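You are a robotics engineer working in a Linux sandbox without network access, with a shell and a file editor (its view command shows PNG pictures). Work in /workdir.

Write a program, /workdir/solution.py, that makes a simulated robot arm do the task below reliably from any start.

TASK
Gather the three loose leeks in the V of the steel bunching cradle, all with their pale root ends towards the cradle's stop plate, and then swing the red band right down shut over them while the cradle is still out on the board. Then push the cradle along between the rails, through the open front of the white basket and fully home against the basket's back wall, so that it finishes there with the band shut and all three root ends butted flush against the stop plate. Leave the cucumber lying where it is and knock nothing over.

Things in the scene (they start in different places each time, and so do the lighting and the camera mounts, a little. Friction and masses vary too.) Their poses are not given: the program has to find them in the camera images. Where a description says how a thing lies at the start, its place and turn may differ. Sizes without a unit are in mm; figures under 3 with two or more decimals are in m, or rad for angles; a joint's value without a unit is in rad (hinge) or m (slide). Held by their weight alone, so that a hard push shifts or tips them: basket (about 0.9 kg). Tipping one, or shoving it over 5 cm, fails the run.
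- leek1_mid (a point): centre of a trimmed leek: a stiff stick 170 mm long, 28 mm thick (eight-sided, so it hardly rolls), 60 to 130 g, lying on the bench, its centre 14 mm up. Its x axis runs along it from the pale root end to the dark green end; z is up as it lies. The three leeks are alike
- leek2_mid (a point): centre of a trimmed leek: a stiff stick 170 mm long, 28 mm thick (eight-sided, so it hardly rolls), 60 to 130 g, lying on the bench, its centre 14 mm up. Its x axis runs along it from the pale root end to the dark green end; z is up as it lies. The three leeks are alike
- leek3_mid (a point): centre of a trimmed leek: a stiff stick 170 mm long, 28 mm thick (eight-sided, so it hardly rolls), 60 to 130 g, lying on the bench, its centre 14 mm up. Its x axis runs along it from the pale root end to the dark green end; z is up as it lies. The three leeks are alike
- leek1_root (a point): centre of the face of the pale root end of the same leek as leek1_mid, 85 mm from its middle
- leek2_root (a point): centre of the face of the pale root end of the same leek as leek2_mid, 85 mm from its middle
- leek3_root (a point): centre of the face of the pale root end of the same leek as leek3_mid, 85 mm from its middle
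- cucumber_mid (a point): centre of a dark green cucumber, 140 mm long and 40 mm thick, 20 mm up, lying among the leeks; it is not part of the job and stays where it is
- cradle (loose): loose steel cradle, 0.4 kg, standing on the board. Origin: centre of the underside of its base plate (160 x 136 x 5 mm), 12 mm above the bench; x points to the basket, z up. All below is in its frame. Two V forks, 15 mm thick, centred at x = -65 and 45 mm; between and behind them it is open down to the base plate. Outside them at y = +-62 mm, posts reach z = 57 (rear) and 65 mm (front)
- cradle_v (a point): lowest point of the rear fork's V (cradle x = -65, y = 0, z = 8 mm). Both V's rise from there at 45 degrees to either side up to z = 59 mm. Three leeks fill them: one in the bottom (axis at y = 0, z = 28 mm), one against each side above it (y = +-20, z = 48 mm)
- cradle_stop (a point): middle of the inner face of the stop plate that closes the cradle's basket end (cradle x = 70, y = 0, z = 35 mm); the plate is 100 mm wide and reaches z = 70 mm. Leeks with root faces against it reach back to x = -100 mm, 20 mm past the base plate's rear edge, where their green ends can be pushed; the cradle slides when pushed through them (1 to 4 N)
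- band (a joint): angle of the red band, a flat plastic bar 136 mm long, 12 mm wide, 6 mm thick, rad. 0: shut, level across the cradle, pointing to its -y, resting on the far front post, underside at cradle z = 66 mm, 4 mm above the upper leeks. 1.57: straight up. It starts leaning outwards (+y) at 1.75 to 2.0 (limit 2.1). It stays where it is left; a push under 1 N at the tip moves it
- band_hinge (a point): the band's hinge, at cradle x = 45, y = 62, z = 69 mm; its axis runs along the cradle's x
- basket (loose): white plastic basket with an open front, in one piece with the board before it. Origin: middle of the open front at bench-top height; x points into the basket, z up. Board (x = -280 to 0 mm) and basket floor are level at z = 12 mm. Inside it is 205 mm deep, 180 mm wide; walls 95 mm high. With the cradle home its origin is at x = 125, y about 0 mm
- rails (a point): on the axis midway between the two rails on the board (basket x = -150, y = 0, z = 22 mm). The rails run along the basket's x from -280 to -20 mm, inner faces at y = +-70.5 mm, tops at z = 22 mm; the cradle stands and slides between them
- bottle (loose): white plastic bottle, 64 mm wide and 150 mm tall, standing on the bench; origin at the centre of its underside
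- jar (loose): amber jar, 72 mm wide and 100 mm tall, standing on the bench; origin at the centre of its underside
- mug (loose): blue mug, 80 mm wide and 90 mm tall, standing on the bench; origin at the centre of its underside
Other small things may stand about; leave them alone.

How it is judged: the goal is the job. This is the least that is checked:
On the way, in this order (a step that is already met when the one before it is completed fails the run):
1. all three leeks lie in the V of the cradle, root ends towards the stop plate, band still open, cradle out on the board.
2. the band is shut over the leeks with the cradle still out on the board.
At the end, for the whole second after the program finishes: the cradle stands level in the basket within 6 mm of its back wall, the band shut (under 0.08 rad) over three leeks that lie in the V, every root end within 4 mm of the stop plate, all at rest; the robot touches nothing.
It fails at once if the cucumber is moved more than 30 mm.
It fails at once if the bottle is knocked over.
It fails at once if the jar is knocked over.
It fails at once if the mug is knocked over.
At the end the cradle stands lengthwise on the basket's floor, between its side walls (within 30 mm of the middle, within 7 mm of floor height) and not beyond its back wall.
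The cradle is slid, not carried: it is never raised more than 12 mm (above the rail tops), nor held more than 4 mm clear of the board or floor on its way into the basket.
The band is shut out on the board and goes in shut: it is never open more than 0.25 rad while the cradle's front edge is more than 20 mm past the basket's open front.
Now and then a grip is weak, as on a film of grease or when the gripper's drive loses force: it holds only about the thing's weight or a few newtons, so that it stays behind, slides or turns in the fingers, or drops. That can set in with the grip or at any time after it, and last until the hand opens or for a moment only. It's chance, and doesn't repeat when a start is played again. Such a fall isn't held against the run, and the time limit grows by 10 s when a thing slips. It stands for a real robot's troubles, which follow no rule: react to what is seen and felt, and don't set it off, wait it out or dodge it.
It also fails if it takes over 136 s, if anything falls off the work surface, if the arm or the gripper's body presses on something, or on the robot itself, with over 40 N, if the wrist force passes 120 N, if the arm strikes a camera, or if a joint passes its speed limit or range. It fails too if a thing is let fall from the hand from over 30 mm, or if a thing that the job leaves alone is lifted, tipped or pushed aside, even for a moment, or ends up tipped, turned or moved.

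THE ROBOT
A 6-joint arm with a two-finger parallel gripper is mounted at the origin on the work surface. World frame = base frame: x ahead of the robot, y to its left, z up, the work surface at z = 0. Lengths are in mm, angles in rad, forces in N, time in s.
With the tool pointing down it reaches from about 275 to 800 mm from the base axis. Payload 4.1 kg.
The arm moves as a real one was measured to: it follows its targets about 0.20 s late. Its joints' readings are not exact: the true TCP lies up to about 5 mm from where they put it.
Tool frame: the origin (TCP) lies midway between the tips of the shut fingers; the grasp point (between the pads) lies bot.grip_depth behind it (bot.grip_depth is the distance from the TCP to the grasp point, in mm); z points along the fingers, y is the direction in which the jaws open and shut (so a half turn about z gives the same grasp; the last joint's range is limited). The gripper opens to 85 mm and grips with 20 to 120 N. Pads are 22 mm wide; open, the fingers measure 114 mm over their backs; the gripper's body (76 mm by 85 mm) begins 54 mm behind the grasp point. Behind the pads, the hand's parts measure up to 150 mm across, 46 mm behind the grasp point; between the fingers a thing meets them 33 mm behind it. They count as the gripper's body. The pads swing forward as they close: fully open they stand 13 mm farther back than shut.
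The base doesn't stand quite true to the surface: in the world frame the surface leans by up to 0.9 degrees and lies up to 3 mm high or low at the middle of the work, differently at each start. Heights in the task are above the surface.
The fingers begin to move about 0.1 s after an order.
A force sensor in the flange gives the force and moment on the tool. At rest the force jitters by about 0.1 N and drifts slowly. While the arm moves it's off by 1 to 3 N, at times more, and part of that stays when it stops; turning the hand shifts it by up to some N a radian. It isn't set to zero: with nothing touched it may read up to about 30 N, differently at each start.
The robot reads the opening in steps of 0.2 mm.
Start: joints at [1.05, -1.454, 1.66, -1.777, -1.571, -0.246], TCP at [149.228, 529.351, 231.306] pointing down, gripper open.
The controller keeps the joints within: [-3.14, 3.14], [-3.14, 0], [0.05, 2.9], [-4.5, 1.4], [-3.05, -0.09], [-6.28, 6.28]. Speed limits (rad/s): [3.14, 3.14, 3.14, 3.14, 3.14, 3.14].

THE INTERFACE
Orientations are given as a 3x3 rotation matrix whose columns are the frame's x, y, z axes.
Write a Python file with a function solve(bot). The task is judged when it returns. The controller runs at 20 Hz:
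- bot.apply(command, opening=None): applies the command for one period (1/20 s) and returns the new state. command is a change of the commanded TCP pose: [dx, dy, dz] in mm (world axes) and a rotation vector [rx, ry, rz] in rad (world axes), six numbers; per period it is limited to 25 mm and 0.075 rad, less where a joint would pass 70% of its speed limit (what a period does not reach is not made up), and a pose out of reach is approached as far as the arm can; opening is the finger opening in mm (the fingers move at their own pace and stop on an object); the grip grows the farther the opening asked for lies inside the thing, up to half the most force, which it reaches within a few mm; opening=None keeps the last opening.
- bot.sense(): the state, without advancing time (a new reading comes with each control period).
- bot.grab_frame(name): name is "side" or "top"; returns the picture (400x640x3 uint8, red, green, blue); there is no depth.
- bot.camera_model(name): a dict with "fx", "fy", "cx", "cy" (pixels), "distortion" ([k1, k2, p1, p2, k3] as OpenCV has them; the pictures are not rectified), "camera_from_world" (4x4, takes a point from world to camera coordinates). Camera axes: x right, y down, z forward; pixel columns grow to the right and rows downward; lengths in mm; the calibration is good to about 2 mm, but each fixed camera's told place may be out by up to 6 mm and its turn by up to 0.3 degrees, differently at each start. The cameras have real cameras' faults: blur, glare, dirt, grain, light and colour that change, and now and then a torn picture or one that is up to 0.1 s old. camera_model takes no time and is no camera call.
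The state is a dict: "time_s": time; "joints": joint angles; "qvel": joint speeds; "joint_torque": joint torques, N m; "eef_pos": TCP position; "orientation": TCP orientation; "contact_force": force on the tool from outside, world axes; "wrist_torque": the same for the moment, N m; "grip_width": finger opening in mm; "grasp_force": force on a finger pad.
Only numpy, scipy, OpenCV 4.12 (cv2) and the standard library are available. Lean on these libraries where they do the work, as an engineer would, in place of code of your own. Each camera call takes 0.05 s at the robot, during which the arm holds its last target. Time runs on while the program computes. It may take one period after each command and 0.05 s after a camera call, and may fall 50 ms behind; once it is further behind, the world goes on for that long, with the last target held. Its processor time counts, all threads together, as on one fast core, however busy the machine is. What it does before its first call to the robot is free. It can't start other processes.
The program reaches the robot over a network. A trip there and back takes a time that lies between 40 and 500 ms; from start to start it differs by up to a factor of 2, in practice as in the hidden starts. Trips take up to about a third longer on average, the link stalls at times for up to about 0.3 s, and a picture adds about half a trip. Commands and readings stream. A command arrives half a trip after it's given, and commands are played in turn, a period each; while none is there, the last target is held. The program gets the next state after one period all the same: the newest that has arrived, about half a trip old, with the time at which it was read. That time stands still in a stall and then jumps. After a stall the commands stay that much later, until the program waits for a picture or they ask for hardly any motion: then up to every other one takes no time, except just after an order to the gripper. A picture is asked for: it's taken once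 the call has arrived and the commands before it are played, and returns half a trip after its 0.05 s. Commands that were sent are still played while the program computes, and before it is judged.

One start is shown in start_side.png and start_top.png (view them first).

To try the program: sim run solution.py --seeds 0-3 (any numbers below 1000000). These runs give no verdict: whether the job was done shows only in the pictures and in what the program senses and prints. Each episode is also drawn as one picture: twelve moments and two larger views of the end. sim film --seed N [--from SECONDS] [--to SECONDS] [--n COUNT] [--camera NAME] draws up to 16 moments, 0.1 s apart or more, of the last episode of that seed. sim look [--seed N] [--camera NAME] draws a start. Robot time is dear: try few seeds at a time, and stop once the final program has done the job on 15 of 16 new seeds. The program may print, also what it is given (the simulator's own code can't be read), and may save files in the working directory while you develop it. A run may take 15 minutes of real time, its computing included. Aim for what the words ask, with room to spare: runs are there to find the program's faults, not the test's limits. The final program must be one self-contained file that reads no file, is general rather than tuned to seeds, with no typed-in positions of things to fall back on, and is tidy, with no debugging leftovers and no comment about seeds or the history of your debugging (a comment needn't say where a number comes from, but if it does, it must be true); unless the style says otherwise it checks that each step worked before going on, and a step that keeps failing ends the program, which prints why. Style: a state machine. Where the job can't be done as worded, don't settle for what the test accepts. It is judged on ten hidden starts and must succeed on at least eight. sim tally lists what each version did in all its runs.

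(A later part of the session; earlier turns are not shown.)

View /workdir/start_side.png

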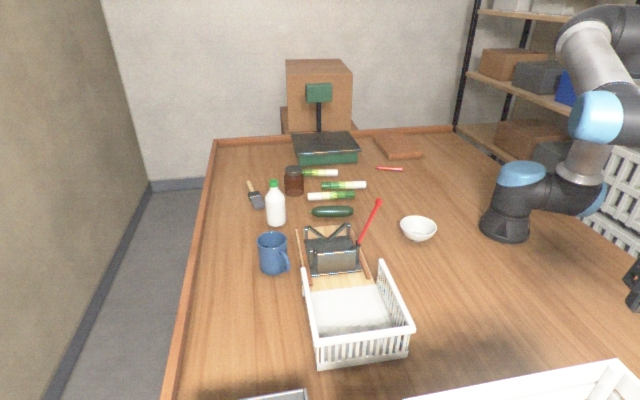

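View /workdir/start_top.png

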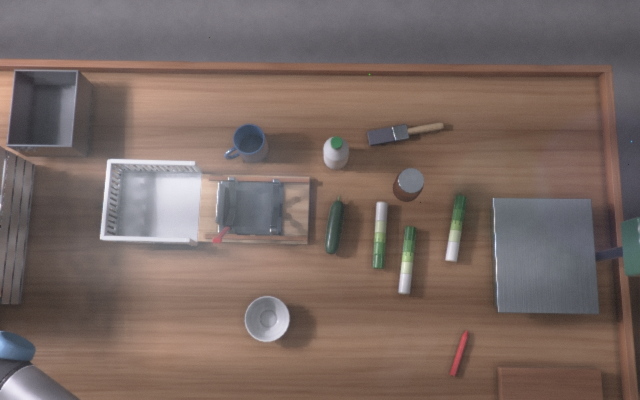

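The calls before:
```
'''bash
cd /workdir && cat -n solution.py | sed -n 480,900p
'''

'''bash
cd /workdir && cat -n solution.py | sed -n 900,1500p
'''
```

```text
   480	    """Gap to the stop plate of the leek in this slot, and how well its stripes match.
   481	
   482	    The upper slots are read along their outer halves, where the bottom leek cannot show. The
   483	    gap goes by the steps between the stripes, which shadows shift less than their colours.
   484	    """
   485	    y, z = SLOTS[slot]
   486	    gaps = np.arange(-14, 40, 0.5)
   487	    centres = out_of(cradle, grid(SEATED_X - gaps, [1.2 * y], [z + LEEK_RADIUS - 2]))
   488	    seen = LEEK_STRIPES.sample(top, centres, np.broadcast_to(-cradle[:3, 0], centres.shape))
   489	    stripes = LEEK_STRIPES.features
   490	    scores = correlation(seen, stripes)
   491	    steps = correlation(seen[:, 3:] - seen[:, :-3], stripes[:, 3:] - stripes[:, :-3])
   492	    # The green must also stop at the leek's end, which rules out matches one stripe off.
   493	    ends = centres[:, None] - np.outer((66, 72, 78, 98, 101, 104), cradle[:3, 0])
   494	    drop = top.colours(ends) @ GREENNESS @ (1, 1, 1, -1, -1, -1)
   495	    best = np.argmax(scores + steps + 0.5 * drop / (abs(drop).max() + 1))
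   496	    return gaps[best], scores[best]
   497	
   498	
   499	def seated_leeks(top, cradle):
   500	    """The slots that hold a leek the right way round, each with the leek's gap."""
   501	    readings = {slot: read_slot(top, cradle, slot) for slot in SLOTS}
   502	    seated = {slot: gap for slot, (gap, score) in readings.items() if score > 0.85 and -4 < gap < 30}
   503	    if seated:
   504	        # An upper leek may hide the bottom one, but could not lie there without it.
   505	        seated.setdefault("bottom", max(seated.values()))
   506	    return seated
   507	
   508	
   509	def fit_shut_cradle(views, basket):
   510	    """Pose of the loaded, shut cradle anywhere on its way, from the band and the upper leeks."""
   511	    def placed(x):
   512	        return basket @ flat_pose(*x[:3], FLOOR_Z)
   513	
   514	    def score(x):
   515	        leeks = [slot_leek(placed(x), slot, x[3]) for slot in ("far", "near")]
   516	        return (band_contrast(views, placed(x), 0.0)[0] / 60
   517	                + sum(LEEK.score(views[0], leek.centre, leek.axis) for leek in leeks))
   518	
   519	    start = max(((x, 0, 0, 2) for x in np.arange(-200, HOME_X + 10, 3)), key=score)
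   520	    return placed(maximise(score, start, (2, 3, 0.02, 2))[0])
   521	
   522	
   523	def fit_bench(samples):
   524	    """The bench frame from measured points of its surface; the lean is known to be small."""
   525	    middle = np.mean(samples, 0) * (1, 1, 0)
   526	    rows = np.column_stack([(samples - middle)[:, :2], np.ones(len(samples))])
   527	    spread = np.array([0.006, 0.008, 10.0])
   528	    slope_x, slope_y, z = np.linalg.solve(rows.T @ rows + np.diag(spread ** -2), rows.T @ samples[:, 2])
   529	    lean = turn((slope_y, -slope_x, 0))
   530	    return pose(middle + z * UP - lean @ middle, lean)
   531	
   532	
   533	# ------------------------------------------------------------------ the hand in the pictures
   534	
   535	def open_hand_parts():
   536	    """Convex parts of the wide open hand in the tool frame, each as a set of points."""
   537	    def link(joints, radius, half_width):
   538	        return np.vstack([grid((-half_width, half_width), [y + radius * c], [z + radius * s])
   539	                          for y, z in joints for c, s in ring])
   540	
   541	    def disc(radius, z):
   542	        return np.column_stack([radius * ring, np.full(len(ring), z)])
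   543	
   544	    angles = np.linspace(0, 2 * np.pi, 16, endpoint=False)
   545	    ring = np.column_stack([np.cos(angles), np.sin(angles)])
   546	    finger = [grid((-9, 9), (42.7, 49.5), (-50.7, -14)),                # pad
   547	              link([(51, -23.5), (51, -56)], 5, 5.5),                   # its backing
   548	              link([(50.2, -57.7), (68.2, -64.2)], 6, 5.5),
   549	              link([(13.2, -101.7), (50.2, -57.7)], 3.5, 16),           # inner link
   550	              link([(68.2, -64.2), (61.1, -111.8)], 5, 12),             # outer link
   551	              link([(30.6, -107.7), (61.1, -111.8)], 2.5, 7)]           # knuckle
   552	    palm = np.vstack([disc(35.5, -125), link([(-31, -108), (31, -108)], 6.5, 12),
   553	                      grid((-21, 21), (-19, 19), [-85])])
   554	    body = np.vstack([disc(35.5, -125), disc(35.5, -170)])
   555	    return finger + [part * (1, -1, 1) for part in finger] + [palm, body]
   556	
   557	
   558	def sight_hand(view, empty, tool):
   559	    """Where the open hand is in the picture, given a view of the scene without it.
   560	
   561	    Returns a point of the hand, its pixel, and the share of the picture's change around the
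   562	    fingers that the hand's outline explains.
   563	    """
   564	    half, reach, fine = 56, 12, 4
   565	    point = out_of(tool, (0, 0, -65))
   566	    expected = view.camera.project(point)
   567	    size = 2 * (half + reach) + 1
   568	    mask = np.zeros((size * fine, size * fine), np.uint8)
   569	    for part in open_hand_parts():
   570	        corners = (view.camera.project(out_of(tool, part)) - expected + size / 2) * fine - 0.5
   571	        cv2.fillConvexPoly(mask, cv2.convexHull(np.round(corners * 16).astype(np.int32)), 255, shift=4)
   572	    mask = cv2.resize(mask, (size, size), interpolation=cv2.INTER_AREA).astype(np.float32) / 255
   573	    mask = cv2.GaussianBlur(mask, (0, 0), 0.9)
   574	
   575	    window = (2 * half + 1,) * 2
   576	    seen, behind = (cv2.getRectSubPix(v.image[..., 0].copy(), window, tuple(expected))
   577	                    for v in (view, empty))
   578	    scale = view.camera.focal[0] / np.linalg.norm(point - view.camera.position)
   579	    near = np.hypot(*np.mgrid[-half:half + 1, -half:half + 1]) < 82 * scale
   580	    target = high_pass(seen, 2.5)[near]
   581	
   582	    def unexplained(*layers):
   583	        basis = np.column_stack([high_pass(layer, 2.5)[near] for layer in layers])
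   584	        weights = np.linalg.solve(basis.T @ basis, basis.T @ target)
   585	        return np.sum((target - basis @ weights) ** 2)
   586	
   587	    def fit(shift):
   588	        cover = cv2.getRectSubPix(mask, window, tuple(half + reach - np.asarray(shift, float)))
   589	        return -unexplained(cover, (1 - cover) * behind)
   590	
   591	    span = np.arange(-8, 9, 2)
   592	    shift, best = maximise(fit, max(grid(span, span, [0])[:, :2], key=fit), (1, 1))
   593	    return point, expected + shift, 1 + best / unexplained(behind)
   594	
   595	
   596	# ------------------------------------------------------------------ obstacles and grasps
   597	
   598	# The hand as nested boxes: half width along the leek, finger thickness outside the
   599	# opening (or a fixed half width across), and height above the fingertips.
   600	FINGER_BOXES = ((11, 8, 0), (8, 14.5, 5), (18, 33, 44), (14, 40, 68))
   601	PALM_BOXES = ((14, 68, 85), (38, 42, 73))
   602	JAR_Z, PLATFORM_Z = 100.0, 64.0
   603	RELEASE_OPENING = 36.0
   604	
   605	
   606	def lid(x0, x1, y0, y1, z):
   607	    return grid(np.linspace(x0, x1, int((x1 - x0) / 4) + 2), np.linspace(y0, y1, int((y1 - y0) / 4) + 2), [z])
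   608	
   609	
   610	def fixture_points(basket, cradle, band):
   611	    """Points on the upper faces of the basket, its board, the cradle and the band."""
   612	    def both_sides(points):
   613	        return np.vstack([points, points * (1, -1, 1)])
   614	
   615	    forks = np.vstack([lid(x - 7.5, x + 7.5, 0, 56, 0) for x in (-65, 45)])
   616	    forks[:, 2] = np.minimum(8 + forks[:, 1], 59)
   617	    on_basket = [lid(-280, 205, 0, 90, FLOOR_Z), lid(-280, -20, 70.5, 80.5, 22),
   618	                 lid(0, 217, 90, 102, 95), lid(205, 217, 0, 90, 95)]
   619	    on_cradle = [lid(-80, 80, 0, 68, 5), lid(70, 77, 0, 50, 70), forks,
   620	                 lid(-72.5, -57.5, 56, 68, 57), lid(37.5, 52.5, 56, 68, 65)]
   621	    strip = lid(-8, 8, 0, BAND_LENGTH, 0)
   622	    on_band = HINGE + strip * (1, 0, 0) + np.outer(strip[:, 1], band_direction(band))
   623	    return np.vstack([out_of(basket, both_sides(np.vstack(on_basket))),
   624	                      out_of(cradle, np.vstack([both_sides(np.vstack(on_cradle)), on_band]))])
   625	
   626	
   627	def standing_things(top, basket, sticks):
   628	    """Points over whatever else stands about, seen as sharply bounded patches that are not wood."""
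   629	    def patches(z, background):
   630	        points, colours = top.plan(4, z)
   631	        coolness = cv2.GaussianBlur(colours[..., 1:].mean(-1) / (colours[..., 0] + 1), (0, 0), 0.7)
   632	        mask = coolness - background(coolness) > 0.14
   633	        x, y, _ = np.moveaxis(into(basket, points), -1, 0)
   634	        mask &= (x < -295) | (x > 225) | (abs(y) > 110)
   635	        for stick in sticks:
   636	            mask &= stick.distance(top.camera.at_height(points, stick.centre[2]), LEEK_HALF) > 26
   637	        return points, mask.astype(np.uint8)
   638	
   639	    def opened(image, size):
   640	        return cv2.morphologyEx(image, cv2.MORPH_OPEN, np.ones((size, size)))
   641	
   642	    # Small patches are the jar's lid, the bottle and the mug; the jar is wider than its lid.
   643	    high, small = patches(JAR_Z, lambda image: opened(image, 27))
   644	    small = cv2.dilate(opened(small, 5), np.ones((3, 3)))
   645	    # The rim of a wide patch is the edge of something like the weighing scale's platform.
   646	    low, rim = patches(PLATFORM_Z, lambda image: cv2.erode(image, np.ones((11, 11))))
   647	    return np.vstack([high[small > 0], low[opened(rim, 3) > 0]])
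   648	
   649	
   650	def come_to_rest(top, leek, ground):
   651	    """The leek seen in the top view, at the height and slope at which the ground bears it."""
   652	    slopes = np.linspace(-0.9, 0.9, 91)
   653	    for _ in range(3):
   654	        heading = unit(leek.axis * (1, 1, 0))
   655	        along, across, z = into(Stick(leek.centre * (1, 1, 0), heading).frame, ground).T
   656	        half = LEEK_HALF * (leek.axis @ heading)
   657	        under = (abs(along) < half - 3) & (abs(across) < 10)
   658	        along = np.append(along[under], (-half, half))
   659	        z = np.append(z[under] + np.sqrt(LEEK_RADIUS ** 2 - across[under] ** 2), [LEEK_RADIUS] * 2)
   660	        heights = (z - np.outer(slopes, along)).max(1)
   661	        best = np.argmin(heights + abs(slopes))
   662	        axis = unit(heading + slopes[best] * UP)
   663	        leek = LEEK.refine(top, Stick(top.camera.at_height(leek.centre, heights[best]), axis))
   664	    return leek
   665	
   666	
   667	@dataclass
   668	class Grasp:
   669	    """A way to hold a leek, in the leek's frame."""
   670	    offset: float       # from the leek's middle towards its green end
   671	    depth: float        # of the fingertips below its axis
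   672	    opening: float
   673	    roll: float         # lean of the hand about the leek's axis
   674	    pitch: float        # lean of the hand along the leek
   675	
   676	    def hand(self, leek, rolled=True):
   677	        """Frame at the fingertips, z pointing up the hand. The pads roll the leek to match."""
   678	        lean = turn((self.roll * rolled, self.pitch, 0))
   679	        return leek.frame @ pose((self.offset, 0, 0), lean) @ pose((0, 0, -self.depth))
   680	
   681	
   682	def hand_room(hand, opening, obstacles):
   683	    """Least gap between the hand and the obstacles or the bench; negative where they overlap."""
   684	    boxes = np.array([(a, opening / 2 + b, c) for a, b, c in FINGER_BOXES] + list(PALM_BOXES))
   685	    local = into(hand, obstacles)
   686	    local = local[local[:, 2] > -15]
   687	    outside = (abs(local) * (1, 1, 0) - local * UP)[:, None] - boxes * (1, 1, -1)
   688	    gaps = np.linalg.norm(np.maximum(outside, 0), axis=-1) + np.minimum(outside.max(-1), 0)
   689	    tips = out_of(hand, grid((-11, 11), (-boxes[0, 1], boxes[0, 1]), [0]))
   690	    return min(gaps.min(initial=20.0), tips[:, 2].min() + 2)
   691	
   692	
   693	def plan_grasp(leek, obstacles, destination, fixture, failed):
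   694	    """The grasp with the most room here and at the destination, unlike those that failed.
   695	
   696	    Returns its merit, its room and the grasp.
   697	    """
   698	    obstacles = obstacles[leek.distance(obstacles, 30) < 70 + obstacles[:, 2] / 2]
   699	    fixture = fixture[(destination.distance(fixture, 80) < 90) & (fixture[:, 2] > destination.centre[2])]
   700	    room_there = {}
   701	
   702	    def rated(grasp):
   703	        key = grasp.offset, grasp.pitch
   704	        if key not in room_there:
   705	            room_there[key] = hand_room(grasp.hand(destination, False), RELEASE_OPENING, fixture)
   706	        room = min(hand_room(grasp.hand(leek), grasp.opening, obstacles), room_there[key])
   707	        merit = (min(room, 8) + min(room - 2, 0) + 0.7 * min(grasp.opening / 2 - LEEK_RADIUS, 8) + 0.02 * room
   708	                 + 0.4 * grasp.depth - 0.08 * abs(grasp.offset) - 5 * (abs(grasp.roll) + abs(grasp.pitch)))
   709	        merit -= 2 * sum((grasp.offset == other.offset) + (grasp.roll == other.roll)
   710	                         + (grasp.depth == other.depth) for other in failed)
   711	        return merit, room, grasp
   712	
   713	    upright = [(0, 0)]
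   714	    leaning = [(0.2, 0), (-0.2, 0), (0.36, 0), (-0.36, 0), (0, 0.3), (0, -0.3)]
   715	    options = []
   716	    for leans in (upright, leaning):
   717	        options += [rated(Grasp(*shape, *lean)) for lean in leans
   718	                    for shape in grid((0, -10, 10, -20, 18, -30), (6, 2), (46, 41, 36))]
   719	        best = max(options, key=lambda option: option[0])
   720	        if best[1] > 7 and not failed:
   721	            break
   722	    return best
   723	
   724	
   725	# ------------------------------------------------------------------ the arm
   726	
   727	PERIOD = 0.05
   728	TRAVEL_SPEED, TURN_SPEED = 380.0, 1.2
   729	WIDE_OPEN = 85.0
   730	
   731	
   732	def aim(position, yaw, tilt=(0.0, 0.0)):
   733	    """A tool goal: TCP position, heading of the tool's x axis, and lean about bench x and y."""
   734	    return np.array([*position, yaw, *tilt], float)
   735	
   736	
   737	def tool_pose(goal):
   738	    down = flat_pose(0, 0, goal[3])[:3, :3] * (1, -1, -1)
   739	    return pose(goal[:3], turn((goal[4], goal[5], 0)) @ down)
   740	
   741	
   742	def nearest_angle(angle, reference, period):
   743	    return reference + (angle - reference + period / 2) % period - period / 2
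   744	
   745	
   746	def aim_at(hand, yaw_near, period):
   747	    """The goal that puts the tool in a frame whose z points up the hand."""
   748	    swing = np.cross(UP, hand[:3, 2])
   749	    tilt = swing / np.sinc(np.arccos(min(hand[2, 2], 1.0)) / np.pi)
   750	    yaw = yaw_of(turn(-tilt) @ hand[:3, :3])
   751	    return aim(hand[:3, 3], nearest_angle(yaw, yaw_near, period), tilt[:2])
   752	
   753	
   754	def at_height(goal, z):
   755	    return aim((*goal[:2], z), goal[3], goal[4:])
   756	
   757	
   758	class Arm:
   759	    """Streams smooth tool motions given in the bench frame."""
   760	
   761	    def __init__(self, bot):
   762	        self.bot = bot
   763	        self.state = bot.sense()
   764	        self.bench = np.eye(4)
   765	        self.sent = pose(self.state["eef_pos"], self.state["orientation"])
   766	        self.goal = aim(self.sent[:3, 3], yaw_of(self.sent))
   767	
   768	    @property
   769	    def tool(self):
   770	        return np.linalg.inv(self.bench) @ pose(self.state["eef_pos"], self.state["orientation"])
   771	
   772	    @property
   773	    def width(self):
   774	        return self.state["grip_width"]
   775	
   776	    @property
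   777	    def force(self):
   778	        return self.state["contact_force"]
   779	
   780	    def use_frame(self, bench):
   781	        self.bench = bench
   782	        self.goal = aim_at(np.linalg.inv(bench) @ self.sent * (1, -1, -1, 1), self.goal[3], 2 * np.pi)
   783	
   784	    def step(self, goal=None, opening=None):
   785	        if goal is not None:
   786	            self.goal = np.array(goal)
   787	        target = self.bench @ tool_pose(self.goal)
   788	        twist = Rotation.from_matrix(target[:3, :3] @ self.sent[:3, :3].T).as_rotvec()
   789	        self.state = self.bot.apply(np.concatenate([target[:3, 3] - self.sent[:3, 3], twist]), opening)
   790	        self.sent = target
   791	
   792	    def move(self, *goals, speed=TRAVEL_SPEED, opening=None, stop=None):
   793	        """Pass through the goals with rounded corners. False if stop() broke the move off."""
   794	        path = [self.goal]
   795	        for goal in goals:
   796	            change = goal - path[-1]
   797	            seconds = max(np.linalg.norm(change[:3]) / speed, np.linalg.norm(change[3:]) / TURN_SPEED)
   798	            path += list(np.linspace(path[-1], goal, int(seconds / PERIOD) + 2)[1:])
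   799	        ramp = 7 if speed > 100 else 3
   800	        path = np.pad(path, ((ramp - 2, ramp - 1), (0, 0)), mode="edge")
   801	        for goal in np.lib.stride_tricks.sliding_window_view(path, ramp, axis=0).mean(-1):
   802	            self.step(goal, opening)
   803	            if stop and stop():
   804	                return False
   805	        return True
   806	
   807	    def pause(self, seconds):
   808	        for _ in range(round(seconds / PERIOD)):
   809	            self.step()
   810	
   811	    def wait(self, done, seconds, opening=None):
   812	        """Hold the goal until done() is true. False if that takes longer than the seconds."""
   813	        for _ in range(int(seconds / PERIOD)):
   814	            if done():
   815	                return True
   816	            self.step(opening=opening)
   817	        return done()
   818	
   819	    def settle(self, within=0.7, stop=None):
   820	        """Wait for the arm to arrive. False if stop() came first."""
   821	        def arrived():
   822	            miss = np.linalg.inv(self.tool) @ tool_pose(self.goal)
   823	            angle = Rotation.from_matrix(miss[:3, :3]).magnitude()
   824	            return np.linalg.norm(miss[:3, 3]) < within and angle < within / 100
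   825	
   826	        for _ in range(3):
   827	            if self.wait(lambda: arrived() or (stop and stop()), 2.0):
   828	                return arrived() and not (stop and stop())
   829	            # The controller drops what it cannot do in a period: command the rest again.
   830	            goal, self.sent = self.goal, self.bench @ self.tool
   831	            self.goal = aim(self.tool[:3, 3], goal[3], goal[4:])
   832	            self.move(goal, speed=100)
   833	        raise Failure("the arm does not reach its goal")
   834	
   835	    def shifted(self, offset):
   836	        return self.goal + aim(offset, 0)
   837	
   838	    def press_down(self, lowest, force):
   839	        """Creep down until the force is felt. False if the lowest height comes first.
   840	
   841	        The goal is kept just below the last position read, so that a late reading cannot let
   842	        the stiff arm run far into what it touches.
   843	        """
   844	        free = self.force[2]
   845	        for _ in range(int(10 / PERIOD)):
   846	            z = self.tool[2, 3]
   847	            if self.force[2] - free > force or z < lowest:
   848	                break
   849	            self.step(at_height(self.goal, min(self.goal[2], max(self.goal[2] - 0.15, z - 0.9))))
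   850	        return self.force[2] - free > force
   851	
   852	    def collision(self, limit):
   853	        """A test for the force having changed by more than the limit from now."""
   854	        start = self.force
   855	        return lambda: np.linalg.norm(self.force - start) > limit
   856	
   857	
   858	# ------------------------------------------------------------------ the job
   859	
   860	PARK = (230.0, -270.0, 260.0)         # TCP place from which the arm hides nothing of the work
   861	CARRY_Z = 180.0                       # a held leek clears the bottle
   862	OVER_BAND_Z = 255.0
   863	RELEASE = {"bottom": (0.0, 35.0), "near": (23.5, 59.0), "far": (-23.5, 59.0)}   # cradle y, z
   864	ENTRY_Z = 76.0                        # cradle z of a leek's axis, its root just below the plate's top
   865	BUTT_BEYOND = 1.0                     # the cradle gives way, so a root may be aimed into the plate
   866	GRIP_OPENING = 18.0
   867	HELD_WIDTH = (22.0, 34.0)
   868	WEAK_GRIP = 10.0                      # N on a pad; a sound grip gives about 60
   869	TOUCH_OFFSET = 1.5                    # by touch the basket is this much higher than seen, the leeks lower
   870	PAD_HALF_WIDTH = 11.0
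   871	BAND_ARM = 108.0                      # distance from the hinge at which the fingers bear
   872	SHUT_ANGLE, OPEN_ANGLE = 0.065, 1.5
   873	PUSH_OPENING, PUSH_Z, PUSH_BEYOND = 16.0, 27.0, 3.0
   874	EVEN_GAP = 7.0                        # a wider gap to the stop is closed before going on
   875	FLUSH_GAP = 3.0                       # root to stop plate plus cradle to back wall
   876	TIME_LIMIT = 136.0
   877	TRIES = {"survey": 3, "calibrate": 2, "look again": 4, "pick": 8, "even up": 4, "shut the band": 3, "push": 3}
   878	
   879	
   880	class Job:
   881	    """The state machine. Each state is a method that returns the next state, or None when done.
   882	
   883	    survey -> calibrate -> choose_leek -> pick -> place -> inspect -> choose_leek ...
   884	    pick or place -> put_back -> inspect
   885	    inspect -> shut_band -> inspect -> push -> check_home
   886	    """
   887	
   888	    def __init__(self, bot):
   889	        self.bot = bot
   890	        self.arm = Arm(bot)
   891	        self.cameras = {name: Camera(bot.camera_model(name)) for name in ("top", "side")}
   892	        self.tries = dict.fromkeys(TRIES, 0)
   893	        self.views = self.basket = self.cradle = self.band = self.cucumber = None
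   894	        self.seated = {}
   895	        self.leeks = []
   896	        self.leek = self.grasp = None
   897	        self.failed = []                  # places and grasps that met something or missed the leek
   898	
   899	    def run(self):
   900	        state = self.survey
```

```text
   900	        state = self.survey
   901	        while state:
   902	            state = state()
   903	
   904	    def report(self, message):
   905	        print(f"{self.arm.state['time_s']:6.1f} s  {message}")
   906	
   907	    def retry(self, step, why, state):
   908	        """Go to the state that repeats a step, unless the step has failed too often."""
   909	        self.tries[step] += 1
   910	        if self.tries[step] >= TRIES[step]:
   911	            raise Failure(f"{why} ({self.tries[step]} tries)")
   912	        self.report(f"{why}; trying again")
   913	        return state
   914	
   915	    def view(self, name, pictures=1):
   916	        return View(self.cameras[name], [self.bot.grab_frame(name) for _ in range(pictures)])
   917	
   918	    def look(self):
   919	        """Move the arm out of the way and take new pictures."""
   920	        arm = self.arm
   921	        arm.move(at_height(arm.goal, max(arm.goal[2], CARRY_Z)), aim(PARK, arm.goal[3]))
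   922	        arm.pause(0.2)
   923	        self.views = [self.view("top", 2 if self.tries["look again"] else 1), self.view("side")]
   924	
   925	    def locate_fixture(self):
   926	        """Fit basket, cradle and band to the pictures. False if one of them is not clearly seen."""
   927	        basket, basket_contrast = fit_basket(self.views, self.basket)
   928	        cradle, cradle_contrast = fit_cradle(self.views, basket)
   929	        band, band_contrast = fit_band(self.views, cradle)
   930	        if basket_contrast < 8 or cradle_contrast < 3 or band_contrast < 12:
   931	            return False
   932	        self.basket, self.cradle, self.band = basket, cradle, band
   933	        return True
   934	
   935	    def holding(self):
   936	        return HELD_WIDTH[0] < self.arm.width < HELD_WIDTH[1]
   937	
   938	    def gripping(self):
   939	        return self.holding() and self.arm.state["grasp_force"] > WEAK_GRIP
   940	
   941	    def let_go(self, opening):
   942	        self.arm.wait(lambda: self.arm.width > opening - 1, 1.5, opening=opening)
   943	
   944	    def destination(self):
   945	        """Where the next leek is let go: just above the first free slot."""
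   946	        slot = next(slot for slot in RELEASE if slot not in self.seated)
   947	        return Stick(out_of(self.cradle, (SEATED_X + BUTT_BEYOND, *RELEASE[slot])), -self.cradle[:3, 0])
   948	
   949	    def way_to_leek(self):
   950	        """Goals at the chosen leek and high above it, and 1 mm of the way between them."""
   951	        hand = self.grasp.hand(self.leek)
   952	        down, outwards = aim_at(hand, 0.0, np.pi), aim(hand[:3, 2], 0)
   953	        near_band = into(self.cradle, self.leek.centre)[0] > -60
   954	        rise = (OVER_BAND_Z if near_band else CARRY_Z) - down[2]
   955	        return down, down + rise / outwards[2] * outwards, outwards
   956	
   957	    def is_seated(self, leek):
   958	        """Whether a leek found in the top view is one of those seated in the V."""
   959	        if not self.seated:
   960	            return False
   961	        ends = self.cameras["top"].at_height(leek.along(np.array([-80, 80])), FLOOR_Z + 42)
   962	        root, end = into(self.cradle, ends)
   963	        ys = [SLOTS[slot][0] for slot in self.seated]
   964	        return root[0] > 35 and all(min(ys) - 13 < y < max(ys) + 13 for y in (root[1], end[1]))
   965	
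   966	    def is_cucumber(self, leek):
   967	        return (self.cucumber.distance(leek.along(40.0), CUCUMBER_HALF) < 18
   968	                and leek.score < 0.85)
   969	
   970	    def uneven(self):
   971	        return max(self.seated.values(), default=0) > EVEN_GAP
   972	
   973	    def push_ends(self, cradle, beyond):
   974	        """Push the green ends, with the fingers' edges, until the leeks are seated in that cradle pose."""
   975	        arm = self.arm
   976	        yaw = nearest_angle(yaw_of(self.basket), arm.goal[3], np.pi)
   977	        contact_x = SEATED_X - LEEK_HALF - PAD_HALF_WIDTH
   978	        start = aim(out_of(self.cradle, (contact_x - max(self.seated.values()) - 10, 0, PUSH_Z)), yaw)
   979	        end = aim(out_of(cradle, (contact_x + beyond, 0, PUSH_Z)), yaw)
   980	        ahead = aim(self.basket[:3, 0], 0)
   981	        arm.move(at_height(start, CARRY_Z), opening=PUSH_OPENING)
   982	        arm.settle(within=2.0)
   983	        bump = arm.collision(12.0)
   984	        if arm.move(start, speed=130, stop=bump) and arm.settle(within=1.5, stop=bump):
   985	            jam = arm.collision(20.0)
   986	            if arm.move(end - 10 * ahead, speed=65, stop=jam) and arm.move(end, speed=10, stop=jam):
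   987	                arm.settle(within=0.4, stop=jam)
   988	            arm.move(arm.goal - 12 * ahead, speed=50)
   989	        arm.move(at_height(arm.goal, CARRY_Z), speed=220)
   990	
   991	    # -- states
   992	
   993	    def survey(self):
   994	        """Find everything roughly, with the cameras as they are told to be."""
   995	        self.views = [self.view("top", 2), self.view("side", 2)]
   996	        self.basket, contrast = fit_basket(self.views, search_basket(self.views), free_height=True)
   997	        self.leeks = find_leeks(self.views[0])[:3]
   998	        if contrast < 8:
   999	            return self.retry("survey", "the basket is not seen", self.survey)
  1000	        if len(self.leeks) < 3:
  1001	            return self.retry("survey", "three leeks are not seen", self.survey)
  1002	        self.cucumber = find_cucumber(self.views[0], self.leeks)
  1003	        if self.cucumber is None:
  1004	            return self.retry("survey", "the cucumber is not seen", self.survey)
  1005	        return self.calibrate
  1006	
  1007	    def calibrate(self):
  1008	        """Show the hand to both cameras, so that they agree with the arm, then level the bench."""
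  1009	        arm = self.arm
  1010	        among_leeks = np.mean([leek.centre for leek in self.leeks], 0)
  1011	        # Over the leeks the side camera sees the hand against the dark weighing scale.
  1012	        stations = [(out_of(self.basket, (60, 0, OVER_BAND_Z)), OVER_BAND_Z, ("top", "side")),
  1013	                    (out_of(self.basket, (-290, 30, CARRY_Z)), OVER_BAND_Z, ("top", "side")),
  1014	                    ((*among_leeks[:2], CARRY_Z), CARRY_Z, ("top",))]
  1015	        empty = dict(zip(self.cameras, self.views))
  1016	        sightings = {name: [] for name in self.cameras}
  1017	        for place, travel_z, names in stations:
  1018	            # Leaning outwards, the hand shows the top camera its whole outline.
  1019	            bearing = np.arctan2(place[1], place[0])
  1020	            goal = aim(place, bearing, 0.95 * np.array([np.sin(bearing), -np.cos(bearing)]))
  1021	            arm.move(at_height(goal, travel_z + 10), goal, opening=WIDE_OPEN)
  1022	            arm.settle()
  1023	            views = {name: self.view(name) for name in names}
  1024	            arm.step()
  1025	            for name, view in views.items():
  1026	                point, pixel, explained = sight_hand(view, empty[name], arm.tool)
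  1027	                if explained > 0.22:
  1028	                    sightings[name].append((point, pixel))
  1029	        if len(sightings["top"]) < 2 or not sightings["side"]:
  1030	            arm.move(at_height(arm.goal, OVER_BAND_Z + 10))
  1031	            return self.retry("calibrate", "the hand is not seen", self.calibrate)
  1032	        for name, camera in self.cameras.items():
  1033	            camera.calibrate(sightings[name])
  1034	        return self.level
  1035	
  1036	    def level(self):
  1037	        """Measure the bench's height under the basket and the leeks, and work in its frame."""
  1038	        top, side = self.views
  1039	        basket, _ = fit_basket(self.views, self.basket, free_height=True)
  1040	        seen = [out_of(basket, (60, 0, 0))] * 2
  1041	        for leek in self.leeks:
  1042	            leek = LEEK.refine(top, leek)
  1043	            z, agreement = leek_height(top, side, leek)
  1044	            if agreement > 0.75:
  1045	                seen.append(top.camera.at_height(leek.centre, z) - LEEK_RADIUS * UP)
  1046	        bench = fit_bench(np.array(seen))
  1047	        self.arm.use_frame(fit_bench(seen + TOUCH_OFFSET * np.outer([1, 1, -1, -1, -1][:len(seen)], UP)))
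  1048	        for camera in self.cameras.values():
  1049	            camera.frame = np.linalg.inv(bench) @ camera.frame
  1050	        self.basket = np.linalg.inv(bench) @ basket
  1051	        self.leeks = [LEEK.refine(top, leek) for leek in self.leeks]
  1052	        self.cucumber = CUCUMBER.refine(top, self.cucumber)
  1053	        if not self.locate_fixture():
  1054	            return self.retry("look again", "the cradle is not clearly seen", self.inspect)
  1055	        return self.choose_leek
  1056	
  1057	    def inspect(self):
  1058	        """Look at the cradle out on the board, and decide what is left to do."""
  1059	        self.look()
  1060	        if not self.locate_fixture():
  1061	            return self.retry("look again", "the cradle is not clearly seen", self.inspect)
  1062	        top = self.views[0]
  1063	        self.seated = seated_leeks(top, self.cradle)
  1064	        self.report(f"band at {self.band:.2f} rad; in the V, with gap to the stop: "
  1065	                    + (", ".join(f"{slot} {gap:.0f} mm" for slot, gap in self.seated.items()) or "nothing"))
  1066	        if self.holding() and len(self.seated) < 3:
  1067	            return self.place
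  1068	        if len(self.seated) == 3:
  1069	            self.tries["look again"] = 0
  1070	            if self.band < SHUT_ANGLE:
  1071	                return self.push
  1072	            return self.even_up if self.uneven() else self.shut_band
  1073	        if self.band < OPEN_ANGLE:
  1074	            return self.retry("look again", "the band is down, but not over three leeks", self.inspect)
  1075	        loose = [leek for leek in find_leeks(top, self.leeks, thorough=self.tries["look again"] > 0)
  1076	                 if not self.is_seated(leek) and not self.is_cucumber(leek)]
  1077	        self.leeks = loose[:3 - len(self.seated)]
  1078	        # One leek may hide another, so after two more looks go on with those that are seen.
  1079	        if not self.leeks or (len(self.leeks) + len(self.seated) < 3 and self.tries["look again"] < 2):
  1080	            return self.retry("look again", "a leek is missing", self.inspect)
  1081	        self.tries["look again"] = 0
  1082	        self.cucumber = CUCUMBER.refine(top, self.cucumber)
  1083	        all_clear = all(np.linalg.norm(leek.centre - self.cradle[:3, 3]) > 150 for leek in self.leeks)
  1084	        return self.even_up if self.uneven() and all_clear else self.choose_leek
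  1085	
  1086	    def choose_leek(self):
  1087	        """Work out how the loose leeks lie, and which is the easiest to take."""
  1088	        top = self.views[0]
  1089	        fixture = fixture_points(self.basket, self.cradle, self.band)
  1090	        seated = [slot_leek(self.cradle, slot, gap) for slot, gap in self.seated.items()]
  1091	        fixed = [fixture, self.cucumber.upper_side(CUCUMBER_HALF, CUCUMBER_RADIUS)]
  1092	        fixed += [leek.upper_side(LEEK_HALF, LEEK_RADIUS) for leek in seated]
  1093	        # Where leeks cross, the partly hidden one matches worse and lies underneath.
  1094	        leeks, surfaces = [], []
  1095	        for leek in reversed(self.leeks):
  1096	            leek = come_to_rest(top, leek, np.vstack(fixed + surfaces))
  1097	            leeks.append(leek if leek.centre[2] < 18 else triangulate_leek(*self.views, leek))
  1098	            surfaces.append(leeks[-1].upper_side(LEEK_HALF, LEEK_RADIUS))
  1099	        fixed.append(standing_things(top, self.basket, leeks + [self.cucumber]))
  1100	        options = []
  1101	        for index, leek in enumerate(leeks):
  1102	            obstacles = np.vstack(fixed + surfaces[:index] + surfaces[index + 1:])
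  1103	            failed = [grasp for place, grasp in self.failed if np.linalg.norm(place - leek.centre) < 15]
  1104	            merit, room, grasp = plan_grasp(leek, obstacles, self.destination(), fixture, failed)
  1105	            if room > -2:
  1106	                options.append((merit + leek.centre[2] + 30 * min(leek.score - 0.85, 0), leek, grasp))
  1107	        if not options:
  1108	            return self.retry("pick", "the hand has no room at any loose leek", self.inspect)
  1109	        _, self.leek, self.grasp = max(options, key=lambda option: option[0])
  1110	        return self.pick
  1111	
  1112	    def pick(self):
  1113	        """Come down on the leek along the hand's axis, grip it and lift it."""
  1114	        arm = self.arm
  1115	        down, above, outwards = self.way_to_leek()
  1116	        arm.move(above, opening=self.grasp.opening)
  1117	        arm.settle(within=2.0)
  1118	        bump = arm.collision(12.0)
  1119	        if not (arm.move(down + 25 * outwards, speed=200, stop=bump)
  1120	                and arm.move(down, speed=60, stop=bump) and arm.settle(within=1.0, stop=bump)):
  1121	            arm.move(above, speed=200)
  1122	            self.failed.append((self.leek.centre, self.grasp))
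  1123	            return self.retry("pick", "the hand met something on its way to a leek", self.inspect)
  1124	        arm.wait(lambda: arm.width < HELD_WIDTH[0] or self.gripping(), 1.5, opening=GRIP_OPENING)
  1125	        if not self.gripping():
  1126	            if not self.holding():
  1127	                self.failed.append((self.leek.centre, self.grasp))
  1128	            self.let_go(self.grasp.opening)
  1129	            arm.move(above, speed=200)
  1130	            return self.retry("pick", "the fingers have no firm hold of the leek", self.inspect)
  1131	        arm.move(down + 20 * outwards, speed=80)
  1132	        if not arm.move(above, speed=220, stop=lambda: not self.gripping()):
  1133	            return self.retry("pick", "the grip gave way as the leek was lifted", self.put_back)
  1134	        # A leek that lay on the cradle may have hidden what is in the V.
  1135	        return self.inspect if self.leek.centre[2] > 35 else self.place
  1136	
  1137	    def put_back(self):
  1138	        """Return a badly held leek to where it lay, so that it can be gripped afresh."""
  1139	        arm = self.arm
  1140	        down, above, outwards = self.way_to_leek()
  1141	        if self.holding():
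  1142	            # From 21 mm a leek falls only a little, and the fingers clear one that fell early.
  1143	            arm.move(down + 21 * outwards, speed=150, stop=lambda: not self.holding())
  1144	            arm.settle(within=2.0)
  1145	        self.let_go(self.grasp.opening)
  1146	        arm.move(above, speed=220)
  1147	        return self.inspect
  1148	
  1149	    def place(self):
  1150	        """Carry the leek in from behind the cradle, lower it, butt it up and let go.
  1151	
  1152	        The root comes down well behind the stop plate and then slides up to it, so that a leek
  1153	        held too far forward moves the cradle a little instead of landing on the plate.
  1154	        """
  1155	        arm = self.arm
  1156	        destination = self.destination()
  1157	        swing = nearest_angle(yaw_of(destination.frame) - yaw_of(self.leek.frame), 0.0, 2 * np.pi)
  1158	        seat = aim_at(self.grasp.hand(destination, rolled=False), arm.goal[3] + swing, np.pi)
  1159	        rise = FLOOR_Z + ENTRY_Z - destination.centre[2]
  1160	
  1161	        def short_of_seat(back, up):
  1162	            return seat + aim(up * UP - back * self.cradle[:3, 0], 0)
  1163	
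  1164	        def lost():
  1165	            return not self.holding()
  1166	
  1167	        above = at_height(short_of_seat(24, 0), CARRY_Z)
  1168	        behind = at_height(short_of_seat(80, 0), max(arm.goal[2], CARRY_Z))
  1169	        if not (arm.move(behind, above, stop=lost) and arm.settle(within=3.0, stop=lost)):
  1170	            return self.retry("pick", "the leek slipped from the fingers", self.inspect)
  1171	        bump = arm.collision(15.0)
  1172	
  1173	        def trouble():
  1174	            return lost() or bump()
  1175	
  1176	        if not (arm.move(short_of_seat(24, rise + 10), speed=200, stop=trouble)
  1177	                and arm.move(short_of_seat(23, rise), short_of_seat(6, rise), short_of_seat(5, 10),
  1178	                             seat, speed=65, stop=trouble)
  1179	                and arm.settle(within=1.0, stop=trouble)):
  1180	            arm.move(at_height(arm.goal, CARRY_Z), speed=220)
  1181	            if lost():
  1182	                return self.retry("pick", "the leek slipped on its way down", self.inspect)
  1183	            arm.move(behind, self.way_to_leek()[1])
  1184	            return self.retry("pick", "the leek met something on its way down", self.put_back)
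  1185	        self.let_go(RELEASE_OPENING)
  1186	        arm.move(arm.shifted(25 * UP), speed=80)
  1187	        arm.move(above, speed=220)
  1188	        return self.inspect
  1189	
  1190	    def shut_band(self):
  1191	        """Swing the band over with the shut fingers and press it onto its post."""
  1192	        arm = self.arm
  1193	        yaw = nearest_angle(yaw_of(self.cradle) + np.pi / 2, 0.0, np.pi)
  1194	
  1195	        def bearing_on(angle, outwards=0.0):
  1196	            face = HINGE + BAND_ARM * band_direction(angle) + 3 * band_direction(angle + np.pi / 2)
  1197	            return aim(out_of(self.cradle, face + (0, PAD_HALF_WIDTH + outwards, 0)), yaw)
  1198	
  1199	        if self.band > 1.2:
  1200	            overhang = (BAND_LENGTH - BAND_ARM) * max(band_direction(self.band)[1], 0)
  1201	            start, first = bearing_on(self.band, overhang + 16), min(self.band, np.pi / 2)
  1202	        else:
  1203	            start, first = bearing_on(self.band + 0.15), self.band
  1204	        arm.move(at_height(start, OVER_BAND_Z), opening=0.0)
  1205	        arm.settle(within=3.0)
  1206	        arm.move(start, speed=200)
  1207	        bump = arm.collision(15.0)
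  1208	        swung = (arm.move(*map(bearing_on, np.linspace(max(first, 0.16), 0.16, 12)), speed=110, stop=bump)
  1209	                 and arm.move(bearing_on(0.045), speed=30, stop=bump) and arm.settle(within=0.5, stop=bump))
  1210	        pressed = swung and arm.press_down(lowest=bearing_on(0.0)[2] - 5, force=3.0)
  1211	        arm.move(arm.shifted(30 * UP), speed=100)
  1212	        arm.move(at_height(arm.goal, CARRY_Z if swung else OVER_BAND_Z))
  1213	        if not pressed:
  1214	            self.report("the band was not felt to reach its post")
  1215	        self.tries["shut the band"] += 1
  1216	        if self.tries["shut the band"] > TRIES["shut the band"]:
  1217	            raise Failure("the band does not stay shut")
  1218	        return self.inspect
  1219	
  1220	    def even_up(self):
  1221	        """Slide a leek that fell short along the V, up to the stop plate."""
  1222	        self.push_ends(self.cradle, BUTT_BEYOND)
  1223	        return self.retry("even up", "a root was short of the stop plate and has been pushed up", self.inspect)
  1224	
  1225	    def push(self):
  1226	        """Slide the cradle home through the leeks, which keeps their roots against the stop."""
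  1227	        self.push_ends(self.basket @ pose((HOME_X, 0, FLOOR_Z)), PUSH_BEYOND)
  1228	        return self.check_home
  1229	
  1230	    def check_home(self):
  1231	        """See that the cradle is home, the band shut and the roots flush."""
  1232	        self.look()
  1233	        self.basket, _ = fit_basket(self.views, self.basket)
  1234	        self.cradle = fit_shut_cradle(self.views, self.basket)
  1235	        self.band, contrast = fit_band(self.views, self.cradle)
  1236	        seated = seated_leeks(self.views[0], self.cradle)
  1237	        if len(seated) < 3 or contrast < 12:
  1238	            return self.retry("look again", "the band over three leeks is not seen", self.check_home)
  1239	        self.seated = seated
  1240	        short = HOME_X - into(self.basket, self.cradle[:3, 3])[0] + max(seated.values())
  1241	        self.report(f"band at {self.band:.2f} rad; the last root is {short:.1f} mm short of home")
  1242	        if self.band > SHUT_ANGLE + 0.015:
  1243	            raise Failure("the band has come open on the way in")
  1244	        if short > FLUSH_GAP and self.arm.state["time_s"] > TIME_LIMIT - 15:
  1245	            raise Failure("the roots are not quite home, and there is no time for another push")
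  1246	        if short > FLUSH_GAP:
  1247	            return self.retry("push", "the cradle is not home with the roots flush", self.push)
  1248	        self.report("done")
  1249	        return None
  1250	
  1251	
  1252	def solve(bot):
  1253	    try:
  1254	        Job(bot).run()
  1255	    except Failure as failure:
  1256	        print(f"stopped: {failure}")
```

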